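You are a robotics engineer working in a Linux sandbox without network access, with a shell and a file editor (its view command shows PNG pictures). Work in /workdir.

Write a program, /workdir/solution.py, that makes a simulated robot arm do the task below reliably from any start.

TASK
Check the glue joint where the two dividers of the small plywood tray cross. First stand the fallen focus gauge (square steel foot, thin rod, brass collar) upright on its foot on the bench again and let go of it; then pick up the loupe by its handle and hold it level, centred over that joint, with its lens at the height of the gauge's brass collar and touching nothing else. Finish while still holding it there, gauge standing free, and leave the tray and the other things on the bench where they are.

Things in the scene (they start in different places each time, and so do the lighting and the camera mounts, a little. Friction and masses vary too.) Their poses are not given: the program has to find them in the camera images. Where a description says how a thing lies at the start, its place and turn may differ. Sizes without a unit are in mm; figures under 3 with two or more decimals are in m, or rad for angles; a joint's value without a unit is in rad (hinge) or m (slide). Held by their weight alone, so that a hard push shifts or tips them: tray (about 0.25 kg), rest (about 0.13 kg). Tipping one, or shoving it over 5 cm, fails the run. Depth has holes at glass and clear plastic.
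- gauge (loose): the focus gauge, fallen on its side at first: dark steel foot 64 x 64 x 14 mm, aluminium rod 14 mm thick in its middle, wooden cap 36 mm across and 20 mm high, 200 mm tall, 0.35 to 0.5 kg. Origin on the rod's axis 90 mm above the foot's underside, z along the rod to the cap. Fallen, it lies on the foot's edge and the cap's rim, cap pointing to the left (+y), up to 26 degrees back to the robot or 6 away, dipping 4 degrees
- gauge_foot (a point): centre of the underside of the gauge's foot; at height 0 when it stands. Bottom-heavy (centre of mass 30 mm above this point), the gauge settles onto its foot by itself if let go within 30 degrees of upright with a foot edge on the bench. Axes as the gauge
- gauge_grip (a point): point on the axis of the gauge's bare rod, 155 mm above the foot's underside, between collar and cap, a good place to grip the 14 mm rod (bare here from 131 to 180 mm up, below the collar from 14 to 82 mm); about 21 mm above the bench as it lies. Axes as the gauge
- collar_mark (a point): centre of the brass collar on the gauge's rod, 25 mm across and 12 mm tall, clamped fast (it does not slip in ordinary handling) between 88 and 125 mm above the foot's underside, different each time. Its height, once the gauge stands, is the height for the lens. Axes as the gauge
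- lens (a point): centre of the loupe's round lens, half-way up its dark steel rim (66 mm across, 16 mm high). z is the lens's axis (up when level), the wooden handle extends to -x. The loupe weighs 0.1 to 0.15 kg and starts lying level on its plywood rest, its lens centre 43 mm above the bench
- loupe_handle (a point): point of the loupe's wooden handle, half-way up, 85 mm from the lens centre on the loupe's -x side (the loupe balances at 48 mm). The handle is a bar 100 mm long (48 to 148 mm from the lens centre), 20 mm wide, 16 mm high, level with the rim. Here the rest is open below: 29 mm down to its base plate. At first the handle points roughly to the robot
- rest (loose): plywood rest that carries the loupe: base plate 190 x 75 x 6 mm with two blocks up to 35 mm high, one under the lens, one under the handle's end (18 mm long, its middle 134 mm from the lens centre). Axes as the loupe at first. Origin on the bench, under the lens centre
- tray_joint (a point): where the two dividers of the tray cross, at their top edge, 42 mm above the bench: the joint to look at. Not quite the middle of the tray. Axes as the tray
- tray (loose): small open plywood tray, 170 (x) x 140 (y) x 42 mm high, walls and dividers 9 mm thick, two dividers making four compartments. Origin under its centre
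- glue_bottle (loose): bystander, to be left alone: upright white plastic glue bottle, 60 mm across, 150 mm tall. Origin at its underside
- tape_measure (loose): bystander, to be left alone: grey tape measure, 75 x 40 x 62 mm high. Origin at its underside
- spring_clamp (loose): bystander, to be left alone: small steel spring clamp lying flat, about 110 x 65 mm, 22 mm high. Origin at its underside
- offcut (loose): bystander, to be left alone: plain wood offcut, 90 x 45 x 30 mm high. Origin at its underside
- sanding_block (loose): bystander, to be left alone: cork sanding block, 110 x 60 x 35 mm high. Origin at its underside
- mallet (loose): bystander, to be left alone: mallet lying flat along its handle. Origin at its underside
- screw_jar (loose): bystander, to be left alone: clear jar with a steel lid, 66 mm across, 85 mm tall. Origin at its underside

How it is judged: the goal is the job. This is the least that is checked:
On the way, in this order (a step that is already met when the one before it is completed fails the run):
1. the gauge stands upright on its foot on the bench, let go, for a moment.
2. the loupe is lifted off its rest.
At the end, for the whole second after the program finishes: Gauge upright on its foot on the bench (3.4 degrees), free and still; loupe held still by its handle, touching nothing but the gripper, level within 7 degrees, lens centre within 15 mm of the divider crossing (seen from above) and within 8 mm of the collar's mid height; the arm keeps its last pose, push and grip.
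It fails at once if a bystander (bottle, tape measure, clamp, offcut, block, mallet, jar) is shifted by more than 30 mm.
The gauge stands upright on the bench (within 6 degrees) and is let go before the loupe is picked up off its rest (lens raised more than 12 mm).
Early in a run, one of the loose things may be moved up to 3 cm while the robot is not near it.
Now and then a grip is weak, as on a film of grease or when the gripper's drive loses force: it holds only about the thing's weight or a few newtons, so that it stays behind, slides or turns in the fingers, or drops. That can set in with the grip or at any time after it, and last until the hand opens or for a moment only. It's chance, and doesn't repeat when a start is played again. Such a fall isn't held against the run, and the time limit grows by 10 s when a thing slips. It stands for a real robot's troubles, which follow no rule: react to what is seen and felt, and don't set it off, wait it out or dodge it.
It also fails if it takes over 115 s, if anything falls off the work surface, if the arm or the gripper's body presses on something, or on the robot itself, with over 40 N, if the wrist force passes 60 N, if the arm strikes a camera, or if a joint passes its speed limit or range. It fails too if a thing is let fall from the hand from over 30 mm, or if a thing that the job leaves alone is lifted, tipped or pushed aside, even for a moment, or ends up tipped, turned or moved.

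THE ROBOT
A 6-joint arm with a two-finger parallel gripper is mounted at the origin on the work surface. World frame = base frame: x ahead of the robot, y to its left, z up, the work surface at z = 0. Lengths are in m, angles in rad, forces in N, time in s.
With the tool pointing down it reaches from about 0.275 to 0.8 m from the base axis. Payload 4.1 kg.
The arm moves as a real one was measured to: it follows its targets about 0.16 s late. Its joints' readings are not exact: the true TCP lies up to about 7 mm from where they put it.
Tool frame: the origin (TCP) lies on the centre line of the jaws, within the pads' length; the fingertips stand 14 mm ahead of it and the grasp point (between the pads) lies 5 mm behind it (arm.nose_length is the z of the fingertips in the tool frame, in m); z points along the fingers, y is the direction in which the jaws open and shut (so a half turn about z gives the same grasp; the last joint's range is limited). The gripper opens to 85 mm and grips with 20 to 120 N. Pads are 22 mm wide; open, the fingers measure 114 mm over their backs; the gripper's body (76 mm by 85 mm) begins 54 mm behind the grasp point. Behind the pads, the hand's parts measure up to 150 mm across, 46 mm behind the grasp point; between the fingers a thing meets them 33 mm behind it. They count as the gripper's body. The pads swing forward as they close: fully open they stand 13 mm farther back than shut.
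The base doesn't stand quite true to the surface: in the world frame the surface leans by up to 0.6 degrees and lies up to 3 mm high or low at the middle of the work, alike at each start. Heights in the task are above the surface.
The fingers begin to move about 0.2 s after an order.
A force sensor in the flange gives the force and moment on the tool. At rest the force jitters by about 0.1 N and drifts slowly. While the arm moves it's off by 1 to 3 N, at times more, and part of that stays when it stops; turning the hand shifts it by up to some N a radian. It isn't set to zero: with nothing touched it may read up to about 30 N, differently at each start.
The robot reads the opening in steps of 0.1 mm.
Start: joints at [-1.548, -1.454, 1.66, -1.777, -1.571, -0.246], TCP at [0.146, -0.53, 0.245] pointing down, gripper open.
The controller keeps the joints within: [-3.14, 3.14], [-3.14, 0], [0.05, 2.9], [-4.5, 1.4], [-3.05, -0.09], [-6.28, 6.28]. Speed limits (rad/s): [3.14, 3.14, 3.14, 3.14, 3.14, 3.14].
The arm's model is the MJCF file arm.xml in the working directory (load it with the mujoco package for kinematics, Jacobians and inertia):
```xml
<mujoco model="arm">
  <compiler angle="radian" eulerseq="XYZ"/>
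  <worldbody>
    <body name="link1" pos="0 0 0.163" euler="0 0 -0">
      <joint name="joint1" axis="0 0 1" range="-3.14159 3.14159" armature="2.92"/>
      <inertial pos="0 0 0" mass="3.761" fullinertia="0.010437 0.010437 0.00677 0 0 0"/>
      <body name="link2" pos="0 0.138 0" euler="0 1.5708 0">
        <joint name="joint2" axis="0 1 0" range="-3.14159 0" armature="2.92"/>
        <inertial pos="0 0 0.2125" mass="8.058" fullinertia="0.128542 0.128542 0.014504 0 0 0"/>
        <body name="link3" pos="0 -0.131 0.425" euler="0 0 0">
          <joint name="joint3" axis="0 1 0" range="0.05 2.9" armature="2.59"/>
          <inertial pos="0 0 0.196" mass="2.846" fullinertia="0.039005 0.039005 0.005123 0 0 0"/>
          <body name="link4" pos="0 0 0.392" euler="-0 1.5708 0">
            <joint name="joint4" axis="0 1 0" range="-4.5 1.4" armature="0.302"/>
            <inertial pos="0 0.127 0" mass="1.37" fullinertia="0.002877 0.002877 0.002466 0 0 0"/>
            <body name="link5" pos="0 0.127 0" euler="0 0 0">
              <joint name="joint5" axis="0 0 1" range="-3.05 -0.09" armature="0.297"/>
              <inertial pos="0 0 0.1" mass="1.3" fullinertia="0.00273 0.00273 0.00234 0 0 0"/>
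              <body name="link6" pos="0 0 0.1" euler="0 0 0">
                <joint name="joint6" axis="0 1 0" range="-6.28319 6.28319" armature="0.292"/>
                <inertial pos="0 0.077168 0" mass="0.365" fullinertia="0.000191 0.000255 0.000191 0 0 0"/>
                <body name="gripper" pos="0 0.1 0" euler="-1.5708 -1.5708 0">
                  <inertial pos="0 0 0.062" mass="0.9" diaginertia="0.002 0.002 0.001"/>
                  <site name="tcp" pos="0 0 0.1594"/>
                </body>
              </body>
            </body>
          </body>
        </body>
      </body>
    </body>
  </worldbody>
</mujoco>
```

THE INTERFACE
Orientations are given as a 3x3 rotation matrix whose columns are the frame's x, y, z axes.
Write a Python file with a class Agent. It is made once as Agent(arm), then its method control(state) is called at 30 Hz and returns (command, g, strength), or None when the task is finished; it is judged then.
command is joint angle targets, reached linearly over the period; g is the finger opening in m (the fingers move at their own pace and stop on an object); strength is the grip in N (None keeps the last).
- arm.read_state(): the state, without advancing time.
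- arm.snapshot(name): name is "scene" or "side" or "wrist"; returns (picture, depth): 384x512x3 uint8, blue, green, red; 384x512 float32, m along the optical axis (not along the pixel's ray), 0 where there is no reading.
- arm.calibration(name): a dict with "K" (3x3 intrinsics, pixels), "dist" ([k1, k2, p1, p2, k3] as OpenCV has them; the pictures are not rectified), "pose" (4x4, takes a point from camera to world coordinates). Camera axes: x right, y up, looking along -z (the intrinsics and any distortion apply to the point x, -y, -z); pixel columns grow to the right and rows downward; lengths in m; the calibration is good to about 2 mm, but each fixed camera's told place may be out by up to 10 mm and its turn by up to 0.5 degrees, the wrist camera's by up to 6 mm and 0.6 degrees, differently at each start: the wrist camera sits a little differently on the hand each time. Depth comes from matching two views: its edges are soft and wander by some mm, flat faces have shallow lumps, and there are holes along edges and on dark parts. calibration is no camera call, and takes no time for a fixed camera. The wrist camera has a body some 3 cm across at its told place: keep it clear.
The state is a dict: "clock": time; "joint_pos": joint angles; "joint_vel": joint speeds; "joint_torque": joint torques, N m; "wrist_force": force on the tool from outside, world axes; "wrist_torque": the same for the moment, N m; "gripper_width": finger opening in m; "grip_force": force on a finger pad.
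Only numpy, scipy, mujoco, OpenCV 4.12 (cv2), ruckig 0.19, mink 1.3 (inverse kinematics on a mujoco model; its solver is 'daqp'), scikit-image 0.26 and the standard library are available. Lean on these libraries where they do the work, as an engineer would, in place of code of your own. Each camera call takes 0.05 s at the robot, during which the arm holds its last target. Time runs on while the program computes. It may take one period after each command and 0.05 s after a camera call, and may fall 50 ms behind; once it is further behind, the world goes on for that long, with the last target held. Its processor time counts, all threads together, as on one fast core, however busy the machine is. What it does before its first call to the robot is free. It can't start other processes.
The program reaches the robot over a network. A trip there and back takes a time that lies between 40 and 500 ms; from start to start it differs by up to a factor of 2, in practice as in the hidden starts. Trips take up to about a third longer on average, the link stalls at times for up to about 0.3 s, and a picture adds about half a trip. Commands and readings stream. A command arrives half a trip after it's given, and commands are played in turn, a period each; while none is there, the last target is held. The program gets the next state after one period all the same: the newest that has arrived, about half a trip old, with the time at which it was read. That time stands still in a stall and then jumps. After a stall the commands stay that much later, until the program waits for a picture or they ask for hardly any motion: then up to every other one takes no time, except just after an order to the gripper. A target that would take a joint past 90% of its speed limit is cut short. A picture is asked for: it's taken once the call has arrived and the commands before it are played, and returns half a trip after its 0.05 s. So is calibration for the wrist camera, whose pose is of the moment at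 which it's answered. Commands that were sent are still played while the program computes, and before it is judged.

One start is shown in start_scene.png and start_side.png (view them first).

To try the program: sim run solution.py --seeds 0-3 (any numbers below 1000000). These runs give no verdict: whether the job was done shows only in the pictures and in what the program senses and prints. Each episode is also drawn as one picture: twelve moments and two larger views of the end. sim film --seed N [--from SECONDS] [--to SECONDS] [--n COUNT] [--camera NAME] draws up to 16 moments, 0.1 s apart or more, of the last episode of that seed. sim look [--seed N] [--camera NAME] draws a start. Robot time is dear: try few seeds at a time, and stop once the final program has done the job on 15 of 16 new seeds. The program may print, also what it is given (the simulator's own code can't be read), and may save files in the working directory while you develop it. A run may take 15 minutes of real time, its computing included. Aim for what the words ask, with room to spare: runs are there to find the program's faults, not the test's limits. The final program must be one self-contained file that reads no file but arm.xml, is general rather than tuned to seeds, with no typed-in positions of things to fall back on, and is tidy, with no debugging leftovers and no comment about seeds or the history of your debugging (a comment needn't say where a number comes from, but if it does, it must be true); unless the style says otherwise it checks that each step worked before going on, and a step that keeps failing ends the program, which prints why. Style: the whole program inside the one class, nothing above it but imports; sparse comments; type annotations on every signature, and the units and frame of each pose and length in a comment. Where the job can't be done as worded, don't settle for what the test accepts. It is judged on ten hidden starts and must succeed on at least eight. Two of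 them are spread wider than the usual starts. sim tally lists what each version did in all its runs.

View /workdir/start_scene.png

View /workdir/start_side.png

```bash
cd /workdir; ls -la; sim --help; sim run --help; sim look --help; sim film --help; nproc; python3 -V
```

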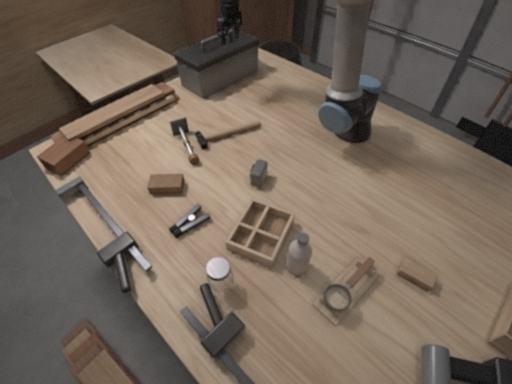

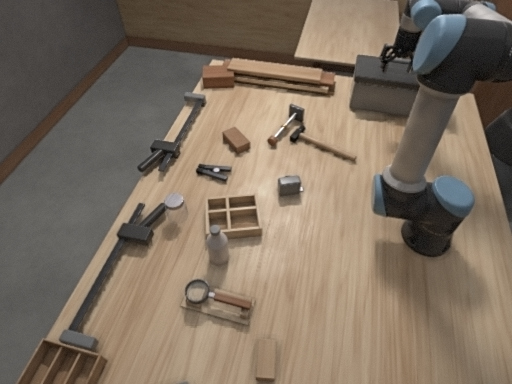

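```text
total 528
drwxr-xr-x  3 agent agent   4096 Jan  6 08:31 .
drwxr-xr-x 23 root  root    4096 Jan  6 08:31 ..
-rw-r--r--  1 agent agent   1908 Jan  1  1970 arm.xml
drwxr-xr-x  2 agent agent   4096 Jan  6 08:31 pics
-rw-r--r--  1 agent agent 261870 Jan  1  1970 start_scene.png
-rw-r--r--  1 agent agent 261451 Jan  1  1970 start_side.png
usage: sim [-h] {run,look,film,tally} ...

positional arguments:
  {run,look,film,tally}

options:
  -h, --help            show this help message and exit
usage: sim run [-h] [--seeds SEEDS] [--film] program

positional arguments:
  program

options:
  -h, --help     show this help message and exit
  --seeds SEEDS
  --film
usage: sim look [-h] [--seed SEED] [--camera CAMERA]

options:
  -h, --help       show this help message and exit
  --seed SEED
  --camera CAMERA
usage: sim film [-h] [--seed SEED] [--from START] [--to STOP] [--n N]
                [--camera CAMERA]

options:
  -h, --help       show this help message and exit
  --seed SEED
  --from START
  --to STOP
  --n N
  --camera CAMERA
4
Python 3.13.15
```

```bash
cd /workdir; for s in 1 2 3; do sim look --seed $s; done; sim look --seed 1 --camera wrist; ls pics; sim tally
```

```text
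picture: /workdir/pics/look_1.png
picture: /workdir/pics/look_2.png
picture: /workdir/pics/look_3.png
picture: /workdir/pics/look_4.png
look_1.png
look_2.png
look_3.png
look_4.png
no runs yet
```

View /workdir/pics/look_1.png

View /workdir/pics/look_2.png

View /workdir/pics/look_3.png

View /workdir/pics/look_4.png

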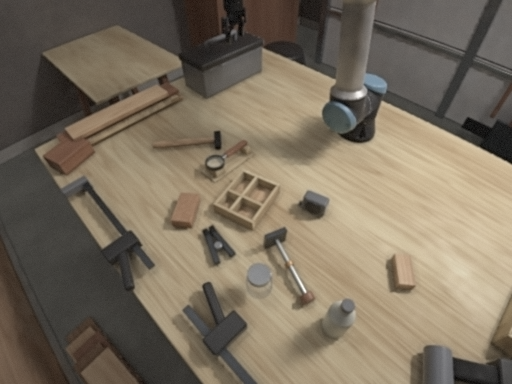

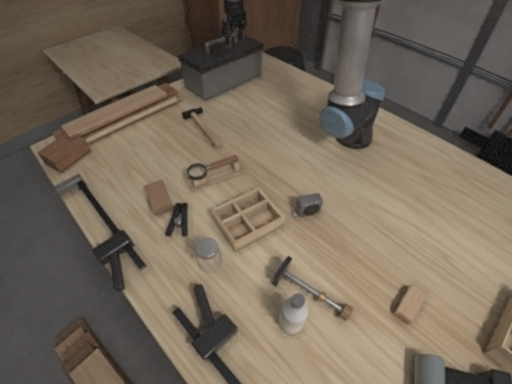

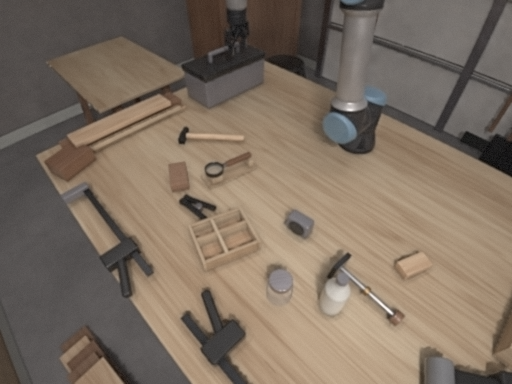

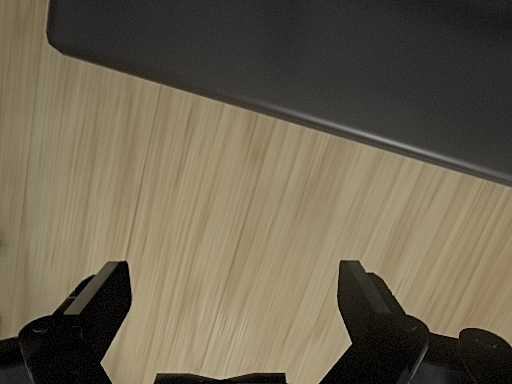

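```bash
cd /workdir; mkdir -p dev data; cat > dev/probe.py <<'E'
import numpy as np, pickle, time, os
class Agent:
    def __init__(s, arm):
        s.arm=arm
    def control(s, st):
        np.set_printoptions(precision=4,suppress=True)
        a=s.arm; d={'st':st}
        print(st, [x for x in dir(a) if not x.startswith('_')], a.nose_length)
        for n in ['scene','side','wrist']:
            d[n]=a.snapshot(n)+(a.calibration(n),)
            print(n,d[n][2], a.read_state()['clock'])
        k=len([f for f in os.listdir('data') if f.startswith('probe')])
        pickle.dump(d,open(f'data/probe{k}.pkl','wb'))
        return None
E
sim run dev/probe.py --seeds 0-1; ls data pics
```

```text
seed 0: ran (3.58 s)
  peaks (forces smoothed over 0.04 s; joint_speed as a share of its limit): {'wrist_N': 0.03, 'joint_speed': 0.0}
  printed:
    {'clock': 0.0, 'joint_pos': array([-1.5481, -1.4535,  1.66  , -1.7773, -1.5708, -0.2461]), 'joint_vel': array([ 0.0008, -0.0007, -0.0027, -0.0001, -0.0023,  0.0001]), 'joint_torque': array([  0.0423, -27.6848, -22.7048,  -2.5645,   0.0044,   0.0147]), 'wrist_force': array([  6.0334,  11.0508, -18.4753]), 'wrist_torque': array([ 0.375 , -0.027 ,  0.1075]), 'grip_force': 0.0, 'gripper_width': 0.085384} ['IKError', 'calibration', 'nose_length', 'read_state', 'snapshot'] 0.014
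    scene {'K': array([[295.429 ,   0.    , 254.9755],
           [  0.    , 295.429 , 199.1604],
           [  0.    ,   0.    ,   1.    ]]), 'dist': array([-0.0761,  0.    ,  0.    ,  0.    ,  0.    ]), 'pose': array([[-0.6743, -0.5609,  0.4804,  0.9603],
           [ 0.7382, -0.5283,  0.4195,  0.3704],
           [ 0.0185,  0.6375,  0.7703,  0.7416],
           [ 0.    ,  0.    ,  0.    ,  1.    ]])} 0.4167
    side {'K': array([[353.8616,   0.    , 257.2166],
           [  0.    , 353.8616, 190.3481],
           [  0.    ,   0.    ,   1.    ]]), 'dist': array([-0.0337,  0.    ,  0.    ,  0.    ,  0.    ]), 'pose': array([[-0.971 ,  0.188 , -0.1479,  0.3692],
           [-0.2392, -0.7547,  0.6109,  0.7081],
           [ 0.0032,  0.6285,  0.7778,  0.9553],
           [ 0.    ,  0.    ,  0.    ,  1.    ]])} 1.0833
    wrist {'K': array([[351.4734,   0.    , 253.2507],
           [  0.    , 351.4734, 192.7039],
           [  0.    ,   0.    ,   1.    ]]), 'dist': array([0.0113, 0.    , 0.    , 0.    , 0.    ]), 'pose': array([[-0.9639,  0.2544,  0.0784,  0.1624],
           [-0.2662, -0.9224, -0.2797, -0.6033],
           [ 0.0011, -0.2905,  0.9569,  0.374 ],
           [ 0.    ,  0.    ,  0.    ,  1.    ]])} 2.0833
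seed 1: ran (3.59 s)
  peaks (forces smoothed over 0.04 s; joint_speed as a share of its limit): {'wrist_N': 0.03, 'joint_speed': 0.0}
  printed:
    {'clock': 0.0, 'joint_pos': array([-1.5481, -1.4535,  1.66  , -1.7773, -1.5708, -0.2461]), 'joint_vel': array([-0.0006,  0.0003, -0.0024,  0.0006,  0.0014,  0.0018]), 'joint_torque': array([  0.0502, -27.7329, -22.6866,  -2.5591,   0.045 ,   0.0342]), 'wrist_force': array([  1.495 , -10.9239,  -4.7746]), 'wrist_torque': array([ 0.0342, -0.0009,  0.0299]), 'grip_force': 0.0, 'gripper_width': 0.085384} ['IKError', 'calibration', 'nose_length', 'read_state', 'snapshot'] 0.014
    scene {'K': array([[295.429 ,   0.    , 254.9755],
           [  0.    , 295.429 , 199.1604],
           [  0.    ,   0.    ,   1.    ]]), 'dist': array([-0.0761,  0.    ,  0.    ,  0.    ,  0.    ]), 'pose': array([[-0.7141, -0.5504,  0.4327,  0.9461],
           [ 0.7001, -0.5575,  0.4462,  0.3924],
           [-0.0044,  0.6215,  0.7834,  0.7385],
           [ 0.    ,  0.    ,  0.    ,  1.    ]])} 0.4083
    side {'K': array([[353.8616,   0.    , 257.2166],
           [  0.    , 353.8616, 190.3481],
           [  0.    ,   0.    ,   1.    ]]), 'dist': array([-0.0337,  0.    ,  0.    ,  0.    ,  0.    ]), 'pose': array([[-0.9801,  0.1564, -0.1223,  0.3858],
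           [-0.1985, -0.7598,  0.6191,  0.7051],
           [ 0.0039,  0.6311,  0.7757,  0.9515],
           [ 0.    ,  0.    ,  0.    ,  1.    ]])} 1.0917
    wrist {'K': array([[351.4734,   0.    , 253.2507],
           [  0.    , 351.4734, 192.7039],
           [  0.    ,   0.    ,   1.    ]]), 'dist': array([0.0113, 0.    , 0.    , 0.    , 0.    ]), 'pose': array([[-0.9639,  0.2544,  0.0784,  0.1624],
           [-0.2662, -0.9224, -0.2797, -0.6033],
           [ 0.0011, -0.2905,  0.9569,  0.374 ],
           [ 0.    ,  0.    ,  0.    ,  1.    ]])} 2.0917
2 run
data:
probe0.pkl
probe1.pkl

pics:
look_1.png
look_2.png
look_3.png
look_4.png
```

```bash
cd /workdir; cat > dev/util.py <<'E'
import numpy as np, cv2, pickle, mujoco
np.set_printoptions(precision=4,suppress=True,linewidth=150)
def cloud(depth,cal):
    h,w=depth.shape
    u,v=np.meshgrid(np.arange(w),np.arange(h))
    n=cv2.undistortPoints(np.stack([u,v],-1).reshape(-1,1,2).astype(np.float32),cal['K'],cal['dist']).reshape(h,w,2)
    p=np.stack([n[...,0]*depth,-n[...,1]*depth,-depth],-1)
    return p@cal['pose'][:3,:3].T+cal['pose'][:3,3]
def cm(z,lo,hi,valid=None):
    im=cv2.applyColorMap((np.clip((z-lo)/(hi-lo),0,1)*255).astype(np.uint8),cv2.COLORMAP_TURBO)
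    if valid is not None: im[~valid]=0
    return im
def up(im,k=2): return cv2.resize(im,None,fx=k,fy=k,interpolation=cv2.INTER_NEAREST)
M=mujoco.MjModel.from_xml_path('/workdir/arm.xml');D=mujoco.MjData(M)
def fk(q):
    D.qpos[:]=q;mujoco.mj_kinematics(M,D);T=np.eye(4);T[:3,:3]=D.site_xmat[0].reshape(3,3);T[:3,3]=D.site_xpos[0];return T
E
cat > dev/v1.py <<'E'
from util import *
d=pickle.load(open('data/probe0.pkl','rb'))
T=fk(d['st']['joint_pos']);print(T); print(np.linalg.inv(T)@d['wrist'][2]['pose'])
rows=[]
for n in ['scene','side']:
    im,dep,cal=d[n];P=cloud(dep,cal)
    rows.append(np.hstack([up(im),up(cm(P[...,2],-.02,.1,dep>0))]))
cv2.imwrite('pics/a.png',np.vstack(rows))
im,dep,cal=d['wrist'];P=cloud(dep,cal)
cv2.imwrite('pics/b.png',np.hstack([up(im),up(cm(P[...,2],-.01,.01,dep>0))]))
Pt=(P-T[:3,3])@T[:3,:3]
for v in range(255,384,10): print(v,Pt[v,110],Pt[v,355],dep[v,110])
E
python3 dev/v1.py
```

View /workdir/pics/a.png

View /workdir/pics/b.png

```text
[[ 0.2656 -0.9641 -0.      0.1461]
 [-0.9641 -0.2656  0.     -0.5302]
 [-0.      0.     -1.      0.2453]
 [ 0.      0.      0.      1.    ]]
[[ 0.0007  0.9569  0.2905  0.0748]
 [ 1.     -0.0003 -0.0013  0.0037]
 [-0.0011  0.2905 -0.9569 -0.1287]
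 [ 0.      0.      0.      1.    ]]
255 [-0.115  -0.1635  0.245 ] [-0.1142  0.1231  0.2434] 0.41249388
265 [ 0.0095 -0.0506 -0.0084] [ 0.0089  0.043  -0.0074] 0.13406405
275 [ 0.0084 -0.0486 -0.014 ] [ 0.0095  0.0406 -0.0158] 0.1289991
285 [ 0.0068 -0.0472 -0.018 ] [ 0.009   0.039  -0.0216] 0.12557948
295 [ 0.0033 -0.0472 -0.0189] [ 0.0061  0.0388 -0.0233] 0.12574111
305 [-0.0002 -0.0472 -0.0199] [ 0.0024  0.039  -0.0237] 0.12584238
315 [-0.0038 -0.0474 -0.0206] [-0.0006  0.0388 -0.0251] 0.12618278
325 [-0.0056 -0.0464 -0.0238] [-0.0034  0.0386 -0.0268] 0.1237197
335 [-0.0103 -0.0472 -0.0231] [ 0.0748  0.0037 -0.1287] 0.12573467
345 [ 0.0748  0.0037 -0.1287] [ 0.0748  0.0037 -0.1287] 0.0
355 [-0.2565 -0.1796  0.2447] [ 0.0154  0.0273 -0.0618] 0.4533034
365 [-0.2721 -0.1814  0.2447] [ 0.015   0.0266 -0.0645] 0.457812
375 [ 0.0748  0.0037 -0.1287] [ 0.0144  0.026  -0.0666] 0.0
```

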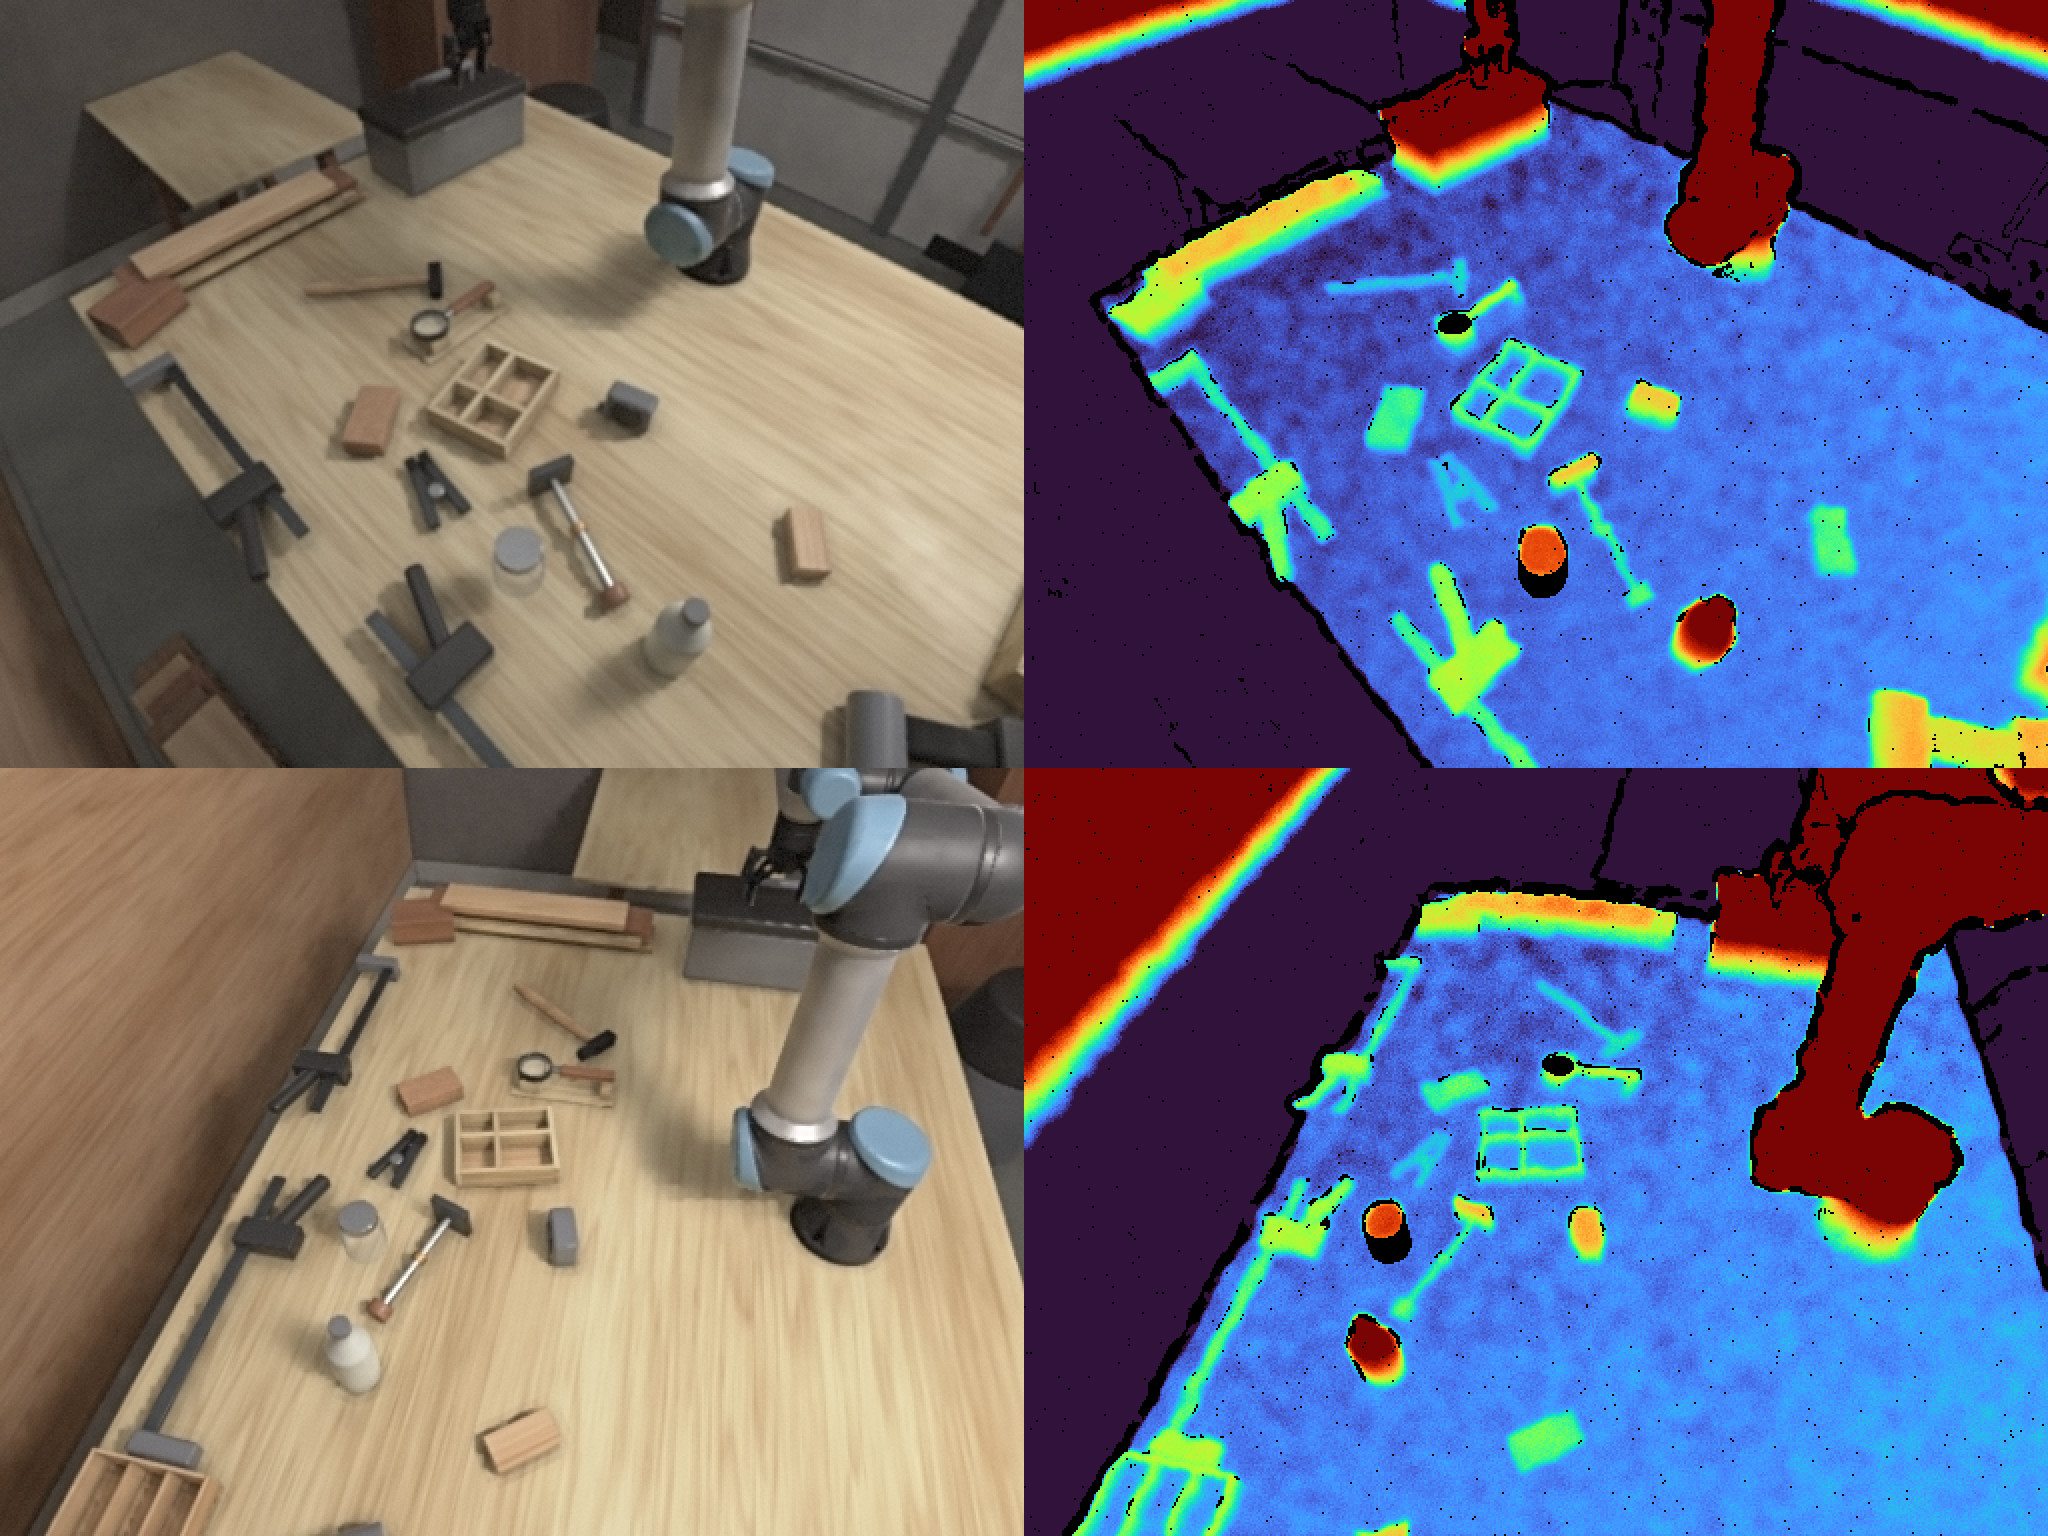

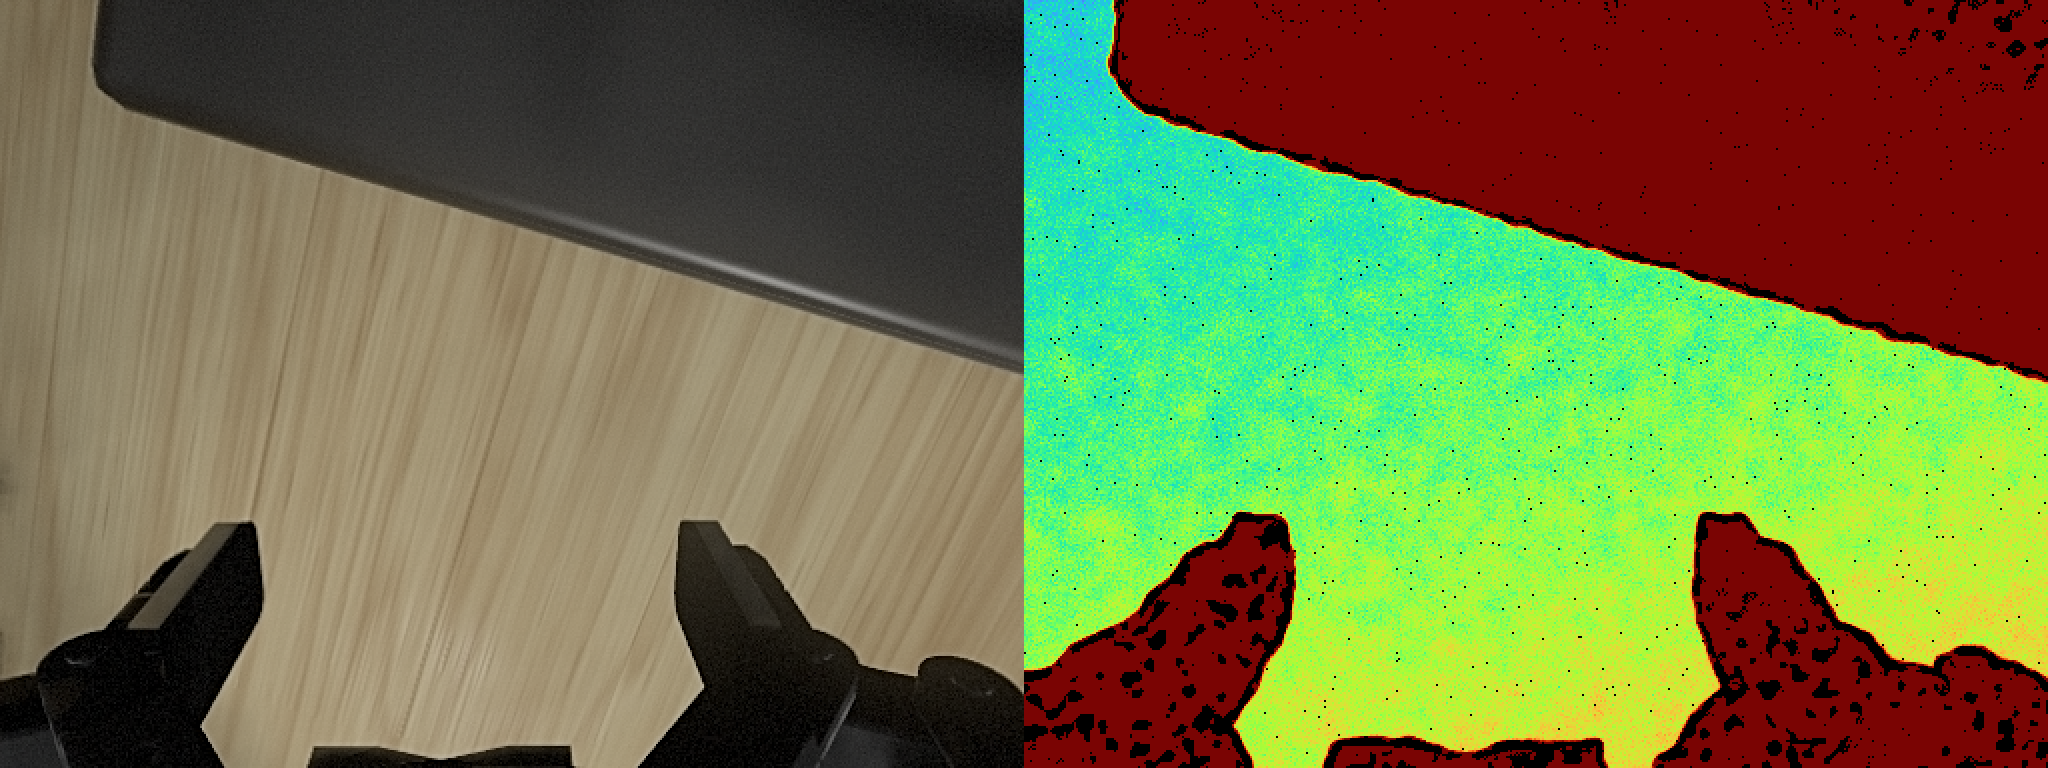

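```bash
cd /workdir; cat > dev/probe.py <<'E'
import numpy as np, pickle
class Agent:
    def __init__(s, arm):
        s.arm=arm
    def control(s, st):
        a=s.arm; d={'st':st}
        for n in ['scene','side','wrist']:
            d[n]=a.snapshot(n)+((a.calibration(n) if n!='wrist' else None),)
        k=int(abs(d['scene'][2]['pose'][0,3])*1e6)
        print(k,a.read_state()['clock'])
        pickle.dump(d,open(f'data/probe_{k}.pkl','wb'))
        return None
E
sim run dev/probe.py --seeds 2-11 | grep -v peaks
cat > dev/v2.py <<'E'
from util import *
import glob
C=.004;X0,X1,Y0,Y1=.1,.95,-.65,.65
def hm(dep,cal):
    P=cloud(dep,cal)[dep>0]
    P=P[(P[:,0]>X0)&(P[:,0]<X1-C)&(P[:,1]>Y0)&(P[:,1]<Y1-C)]
    A=np.c_[P[:,:2],np.ones(len(P))];c=np.zeros(3)
    for t in (.02,.008,.004,.004):
        k=abs(P[:,2]-A@c)<t;c=np.linalg.lstsq(A[k],P[k,2],rcond=None)[0]
    z=P[:,2]-A@c
    H=np.full((int((X1-X0)/C)+1,int((Y1-Y0)/C)+1),-1.)
    np.maximum.at(H,(((P[:,0]-X0)/C).astype(int),((P[:,1]-Y0)/C).astype(int)),z)
    return H
ims=[]
for f in sorted(glob.glob('data/probe*.pkl')):
    d=pickle.load(open(f,'rb'))
    H=np.maximum(*[hm(*d[n][1:]) for n in ('scene','side')])
    ims.append(up(cm(H,-.01,.1,H>-1)))
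cv2.imwrite('pics/a.png',np.vstack([np.hstack(ims[i:i+3]) for i in range(0,12,3)]))
E
python3 dev/v2.py
```

View /workdir/pics/a.png

```text
seed 2: ran (2.47 s)
  printed:
    931457 1.0333
seed 3: ran (3.16 s)
  printed:
    949771 1.675
seed 4: ran (3.0 s)
  printed:
    972831 1.5167
seed 5: ran (2.65 s)
  printed:
    974321 1.225
seed 6: ran (3.03 s)
  printed:
    963284 1.5667
seed 7: ran (2.39 s)
  printed:
    934219 0.9833
seed 8: ran (2.91 s)
  printed:
    961923 1.4583
seed 9: ran (2.48 s)
  printed:
    929038 1.075
seed 10: ran (3.2 s)
  printed:
    970879 1.7167
seed 11: ran (3.08 s)
  printed:
    941450 1.6083
10 run
```

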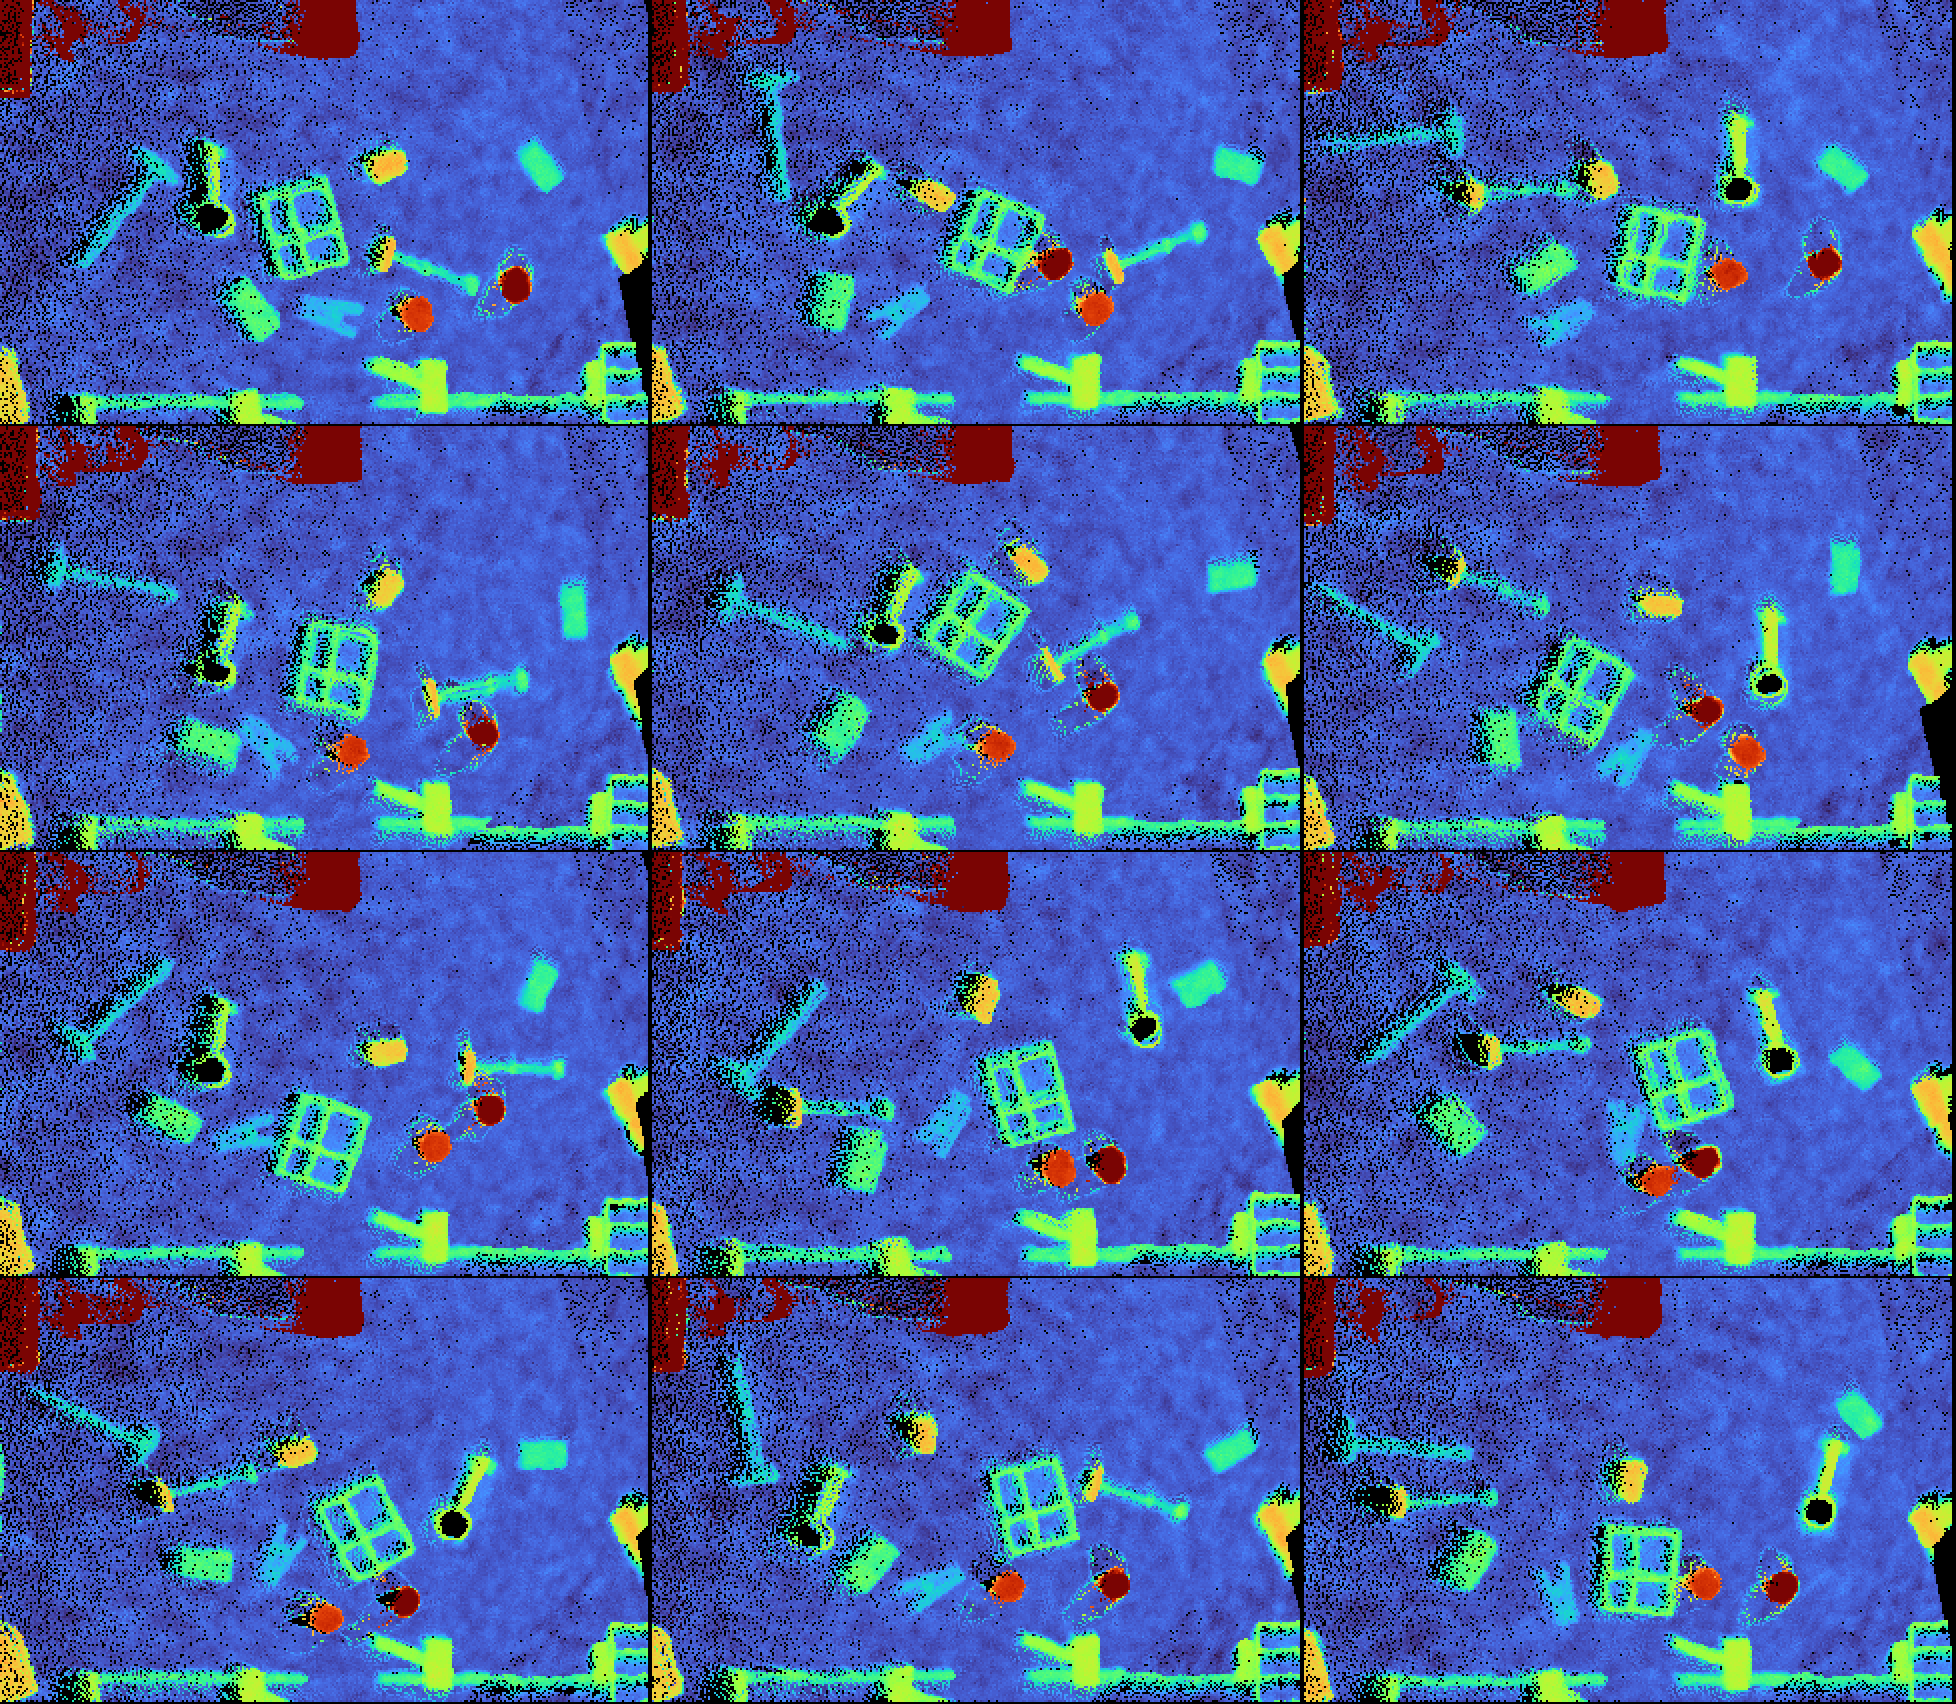

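```bash
cd /workdir; cat > dev/survey.py <<'E'
import numpy as np, pickle, mujoco, mink, time
from scipy.spatial.transform import Rotation as Rot
class Agent:
    def __init__(s, arm):
        s.arm=arm; s.m=mujoco.MjModel.from_xml_path('arm.xml'); s.c=mink.Configuration(s.m)
        s.t=mink.FrameTask('tcp','site',1.,.3,lm_damping=1e-2); s.gen=s.run(); s.g=.085; s.log=[]
    def ik(s,T,q):
        s.c.update(q); s.t.set_target(mink.SE3.from_matrix(T))
        for i in range(50):
            v=mink.solve_ik(s.c,[s.t],1.,'daqp',1e-5); s.c.integrate_inplace(v/max(1,abs(v).max()/.5),1.)
            if abs(v).max()<1e-4: break
        return s.c.q
    def control(s,st):
        s.st=st
        q=next(s.gen,None)
        if q is None: return None
        s.log.append((q,st))
        return q,s.g,None
    def go(s,q,T):
        for u in np.linspace(0,1,int(T*30)):
            yield s.q+(q-s.q)*(10*u**3-15*u**4+6*u**5)
        s.q=q
        for i in range(12): yield q
    def run(s):
        a=s.arm; s.q=s.st['joint_pos']; out=[]
        cal=a.calibration('wrist'); out.append((*a.snapshot('wrist'),cal,a.read_state(),s.q))
        s.c.update(s.q); mount=np.linalg.inv(s.c.get_transform_frame_to_world('tcp','site').as_matrix())@cal['pose']
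        for y,T in ((-.28,2),(0,1.2),(.28,1.2)):
            C=np.eye(4); C[:3,:3]=[[0,1,0],[-1,0,0],[0,0,1]]; C[:3,3]=[.47,y,.52]
            t=time.process_time(); q=s.ik(C@np.linalg.inv(mount),s.q); print(q,time.process_time()-t)
            yield from s.go(q,T)
            im=a.snapshot('wrist'); st=a.read_state()
            out.append((*im,a.calibration('wrist'),st,s.q)); print(st['clock'],st['joint_pos']-q)
        k=int(abs(a.calibration('scene')['pose'][0,3])*1e6); print(k)
        pickle.dump((out,s.log),open(f'data/sv_{k}.pkl','wb'))
E
sim run dev/survey.py --seeds 1-4; ls pics data
```

```text
seed 1: ran (11.2 s)
  peaks (forces smoothed over 0.04 s; joint_speed as a share of its limit): {'wrist_N': 1.48, 'joint_speed': 0.35}
  printed:
    [-0.95354724 -1.70262977  1.64696899 -1.68813927 -1.33095969 -0.93214302] 0.0006878639999999825
    3.9 [-8.75726896e-06 -2.22673633e-06 -4.98941434e-06  3.26852432e-06
     -8.30891076e-06 -4.97689623e-06]
    [-0.37081069 -1.93623966  1.84373514 -1.75364093 -1.46427156 -0.35553089] 0.0
    6.5417 [-1.30763413e-06  3.66021400e-06 -7.14202455e-06 -3.07179028e-06
      1.95605934e-05 -5.11334088e-06]
    [ 0.37014272 -1.68725984  1.65934369 -1.81909286 -1.67501046  0.35615278] 0.0
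    9.2667 [-2.71720375e-06 -1.58297206e-07  4.31042712e-06  8.62325124e-07
      2.45592496e-06 -4.78000265e-06]
    946129
seed 2: ran (9.5 s)
  peaks (forces smoothed over 0.04 s; joint_speed as a share of its limit): {'wrist_N': 1.45, 'joint_speed': 0.36}
  printed:
    [-0.95354934 -1.70261521  1.64695589 -1.68814016 -1.33095944 -0.93214517] 0.00401354899999995
    3.325 [-6.65681619e-06  7.20698120e-06 -3.89108339e-06 -7.84015533e-06
      3.44280351e-06  9.17494084e-06]
    [-0.37082359 -1.93623198  1.84372963 -1.75364164 -1.46426811 -0.35554339] 0.0
    5.5667 [-1.24106024e-05  7.98490502e-06 -1.36292223e-05 -2.35639640e-06
      1.61117585e-05 -1.66136115e-05]
    [ 0.37012793 -1.68726279  1.65934613 -1.81909372 -1.67500639  0.35613848] 0.0
    7.85 [-1.19291661e-05 -9.21419326e-06  1.86896517e-06  1.71914233e-06
      1.03887905e-05 -1.44832610e-05]
    931457
seed 3: ran (11.1 s)
  peaks (forces smoothed over 0.04 s; joint_speed as a share of its limit): {'wrist_N': 1.49, 'joint_speed': 0.36}
  printed:
    [-0.95354914 -1.70262354  1.64696063 -1.68813668 -1.33095936 -0.93214495] 0.0009805130000000162
    3.9083 [-6.85899583e-06  3.54465100e-06  3.36799176e-06  6.82449149e-07
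      3.36433086e-06  8.94814310e-06]
    [-0.37081742 -1.93623696  1.84373041 -1.75363821 -1.46426973 -0.3555374 ] 0.0
    6.5667 [-6.58233254e-06  9.60979992e-07 -2.41178292e-06 -5.79484926e-06
      1.77321485e-05 -1.06044696e-05]
    [ 0.37013598 -1.68726211  1.65934293 -1.81909052 -1.67500862  0.35614626] 0.003907027000000007
    9.1833 [-7.98035502e-06 -9.89484806e-06  5.06514901e-06 -1.47793182e-06
      1.26187384e-05 -2.22631442e-05]
    949771
seed 4: ran (10.69 s)
  peaks (forces smoothed over 0.04 s; joint_speed as a share of its limit): {'wrist_N': 1.49, 'joint_speed': 0.36}
  printed:
    [-0.95354568 -1.70263561  1.64697617 -1.68814098 -1.33095996 -0.93214144] 0.0
    3.7583 [ 1.67706548e-06  3.61018570e-06 -1.65064389e-07  4.98441055e-06
      3.96059502e-06  5.43536211e-06]
    [-0.37080465 -1.93624231  1.843739   -1.75364276 -1.4642732  -0.35552503] 0.004734560000000054
    6.3083 [-7.35423861e-06  6.31056177e-06 -1.09971436e-05 -1.24481774e-06
      2.12045209e-05 -2.29653544e-05]
    [ 0.37014895 -1.68725793  1.65934394 -1.8190944  -1.67501215  0.3561588 ] 0.0025517120000000393
    8.8667 [-8.94529487e-06 -2.06645021e-06  4.05743479e-06  2.39674068e-06
      4.15436582e-06 -1.08047191e-05]
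    972831
seed 1 drawn, picture: /workdir/pics/film_16_1.png
seed 2 drawn, picture: /workdir/pics/film_16_2.png
seed 3 drawn, picture: /workdir/pics/film_16_3.png
seed 4 drawn, picture: /workdir/pics/film_16_4.png
4 run
data:
probe0.pkl
probe1.pkl
probe_929038.pkl
probe_931457.pkl
probe_934219.pkl
probe_941450.pkl
probe_949771.pkl
probe_961923.pkl
probe_963284.pkl
probe_970879.pkl
probe_972831.pkl
probe_974321.pkl
sv_931457.pkl
sv_946129.pkl
sv_949771.pkl
sv_972831.pkl

pics:
a.png
b.png
film_16_1.png
film_16_2.png
film_16_3.png
film_16_4.png
look_1.png
look_2.png
look_3.png
look_4.png
```

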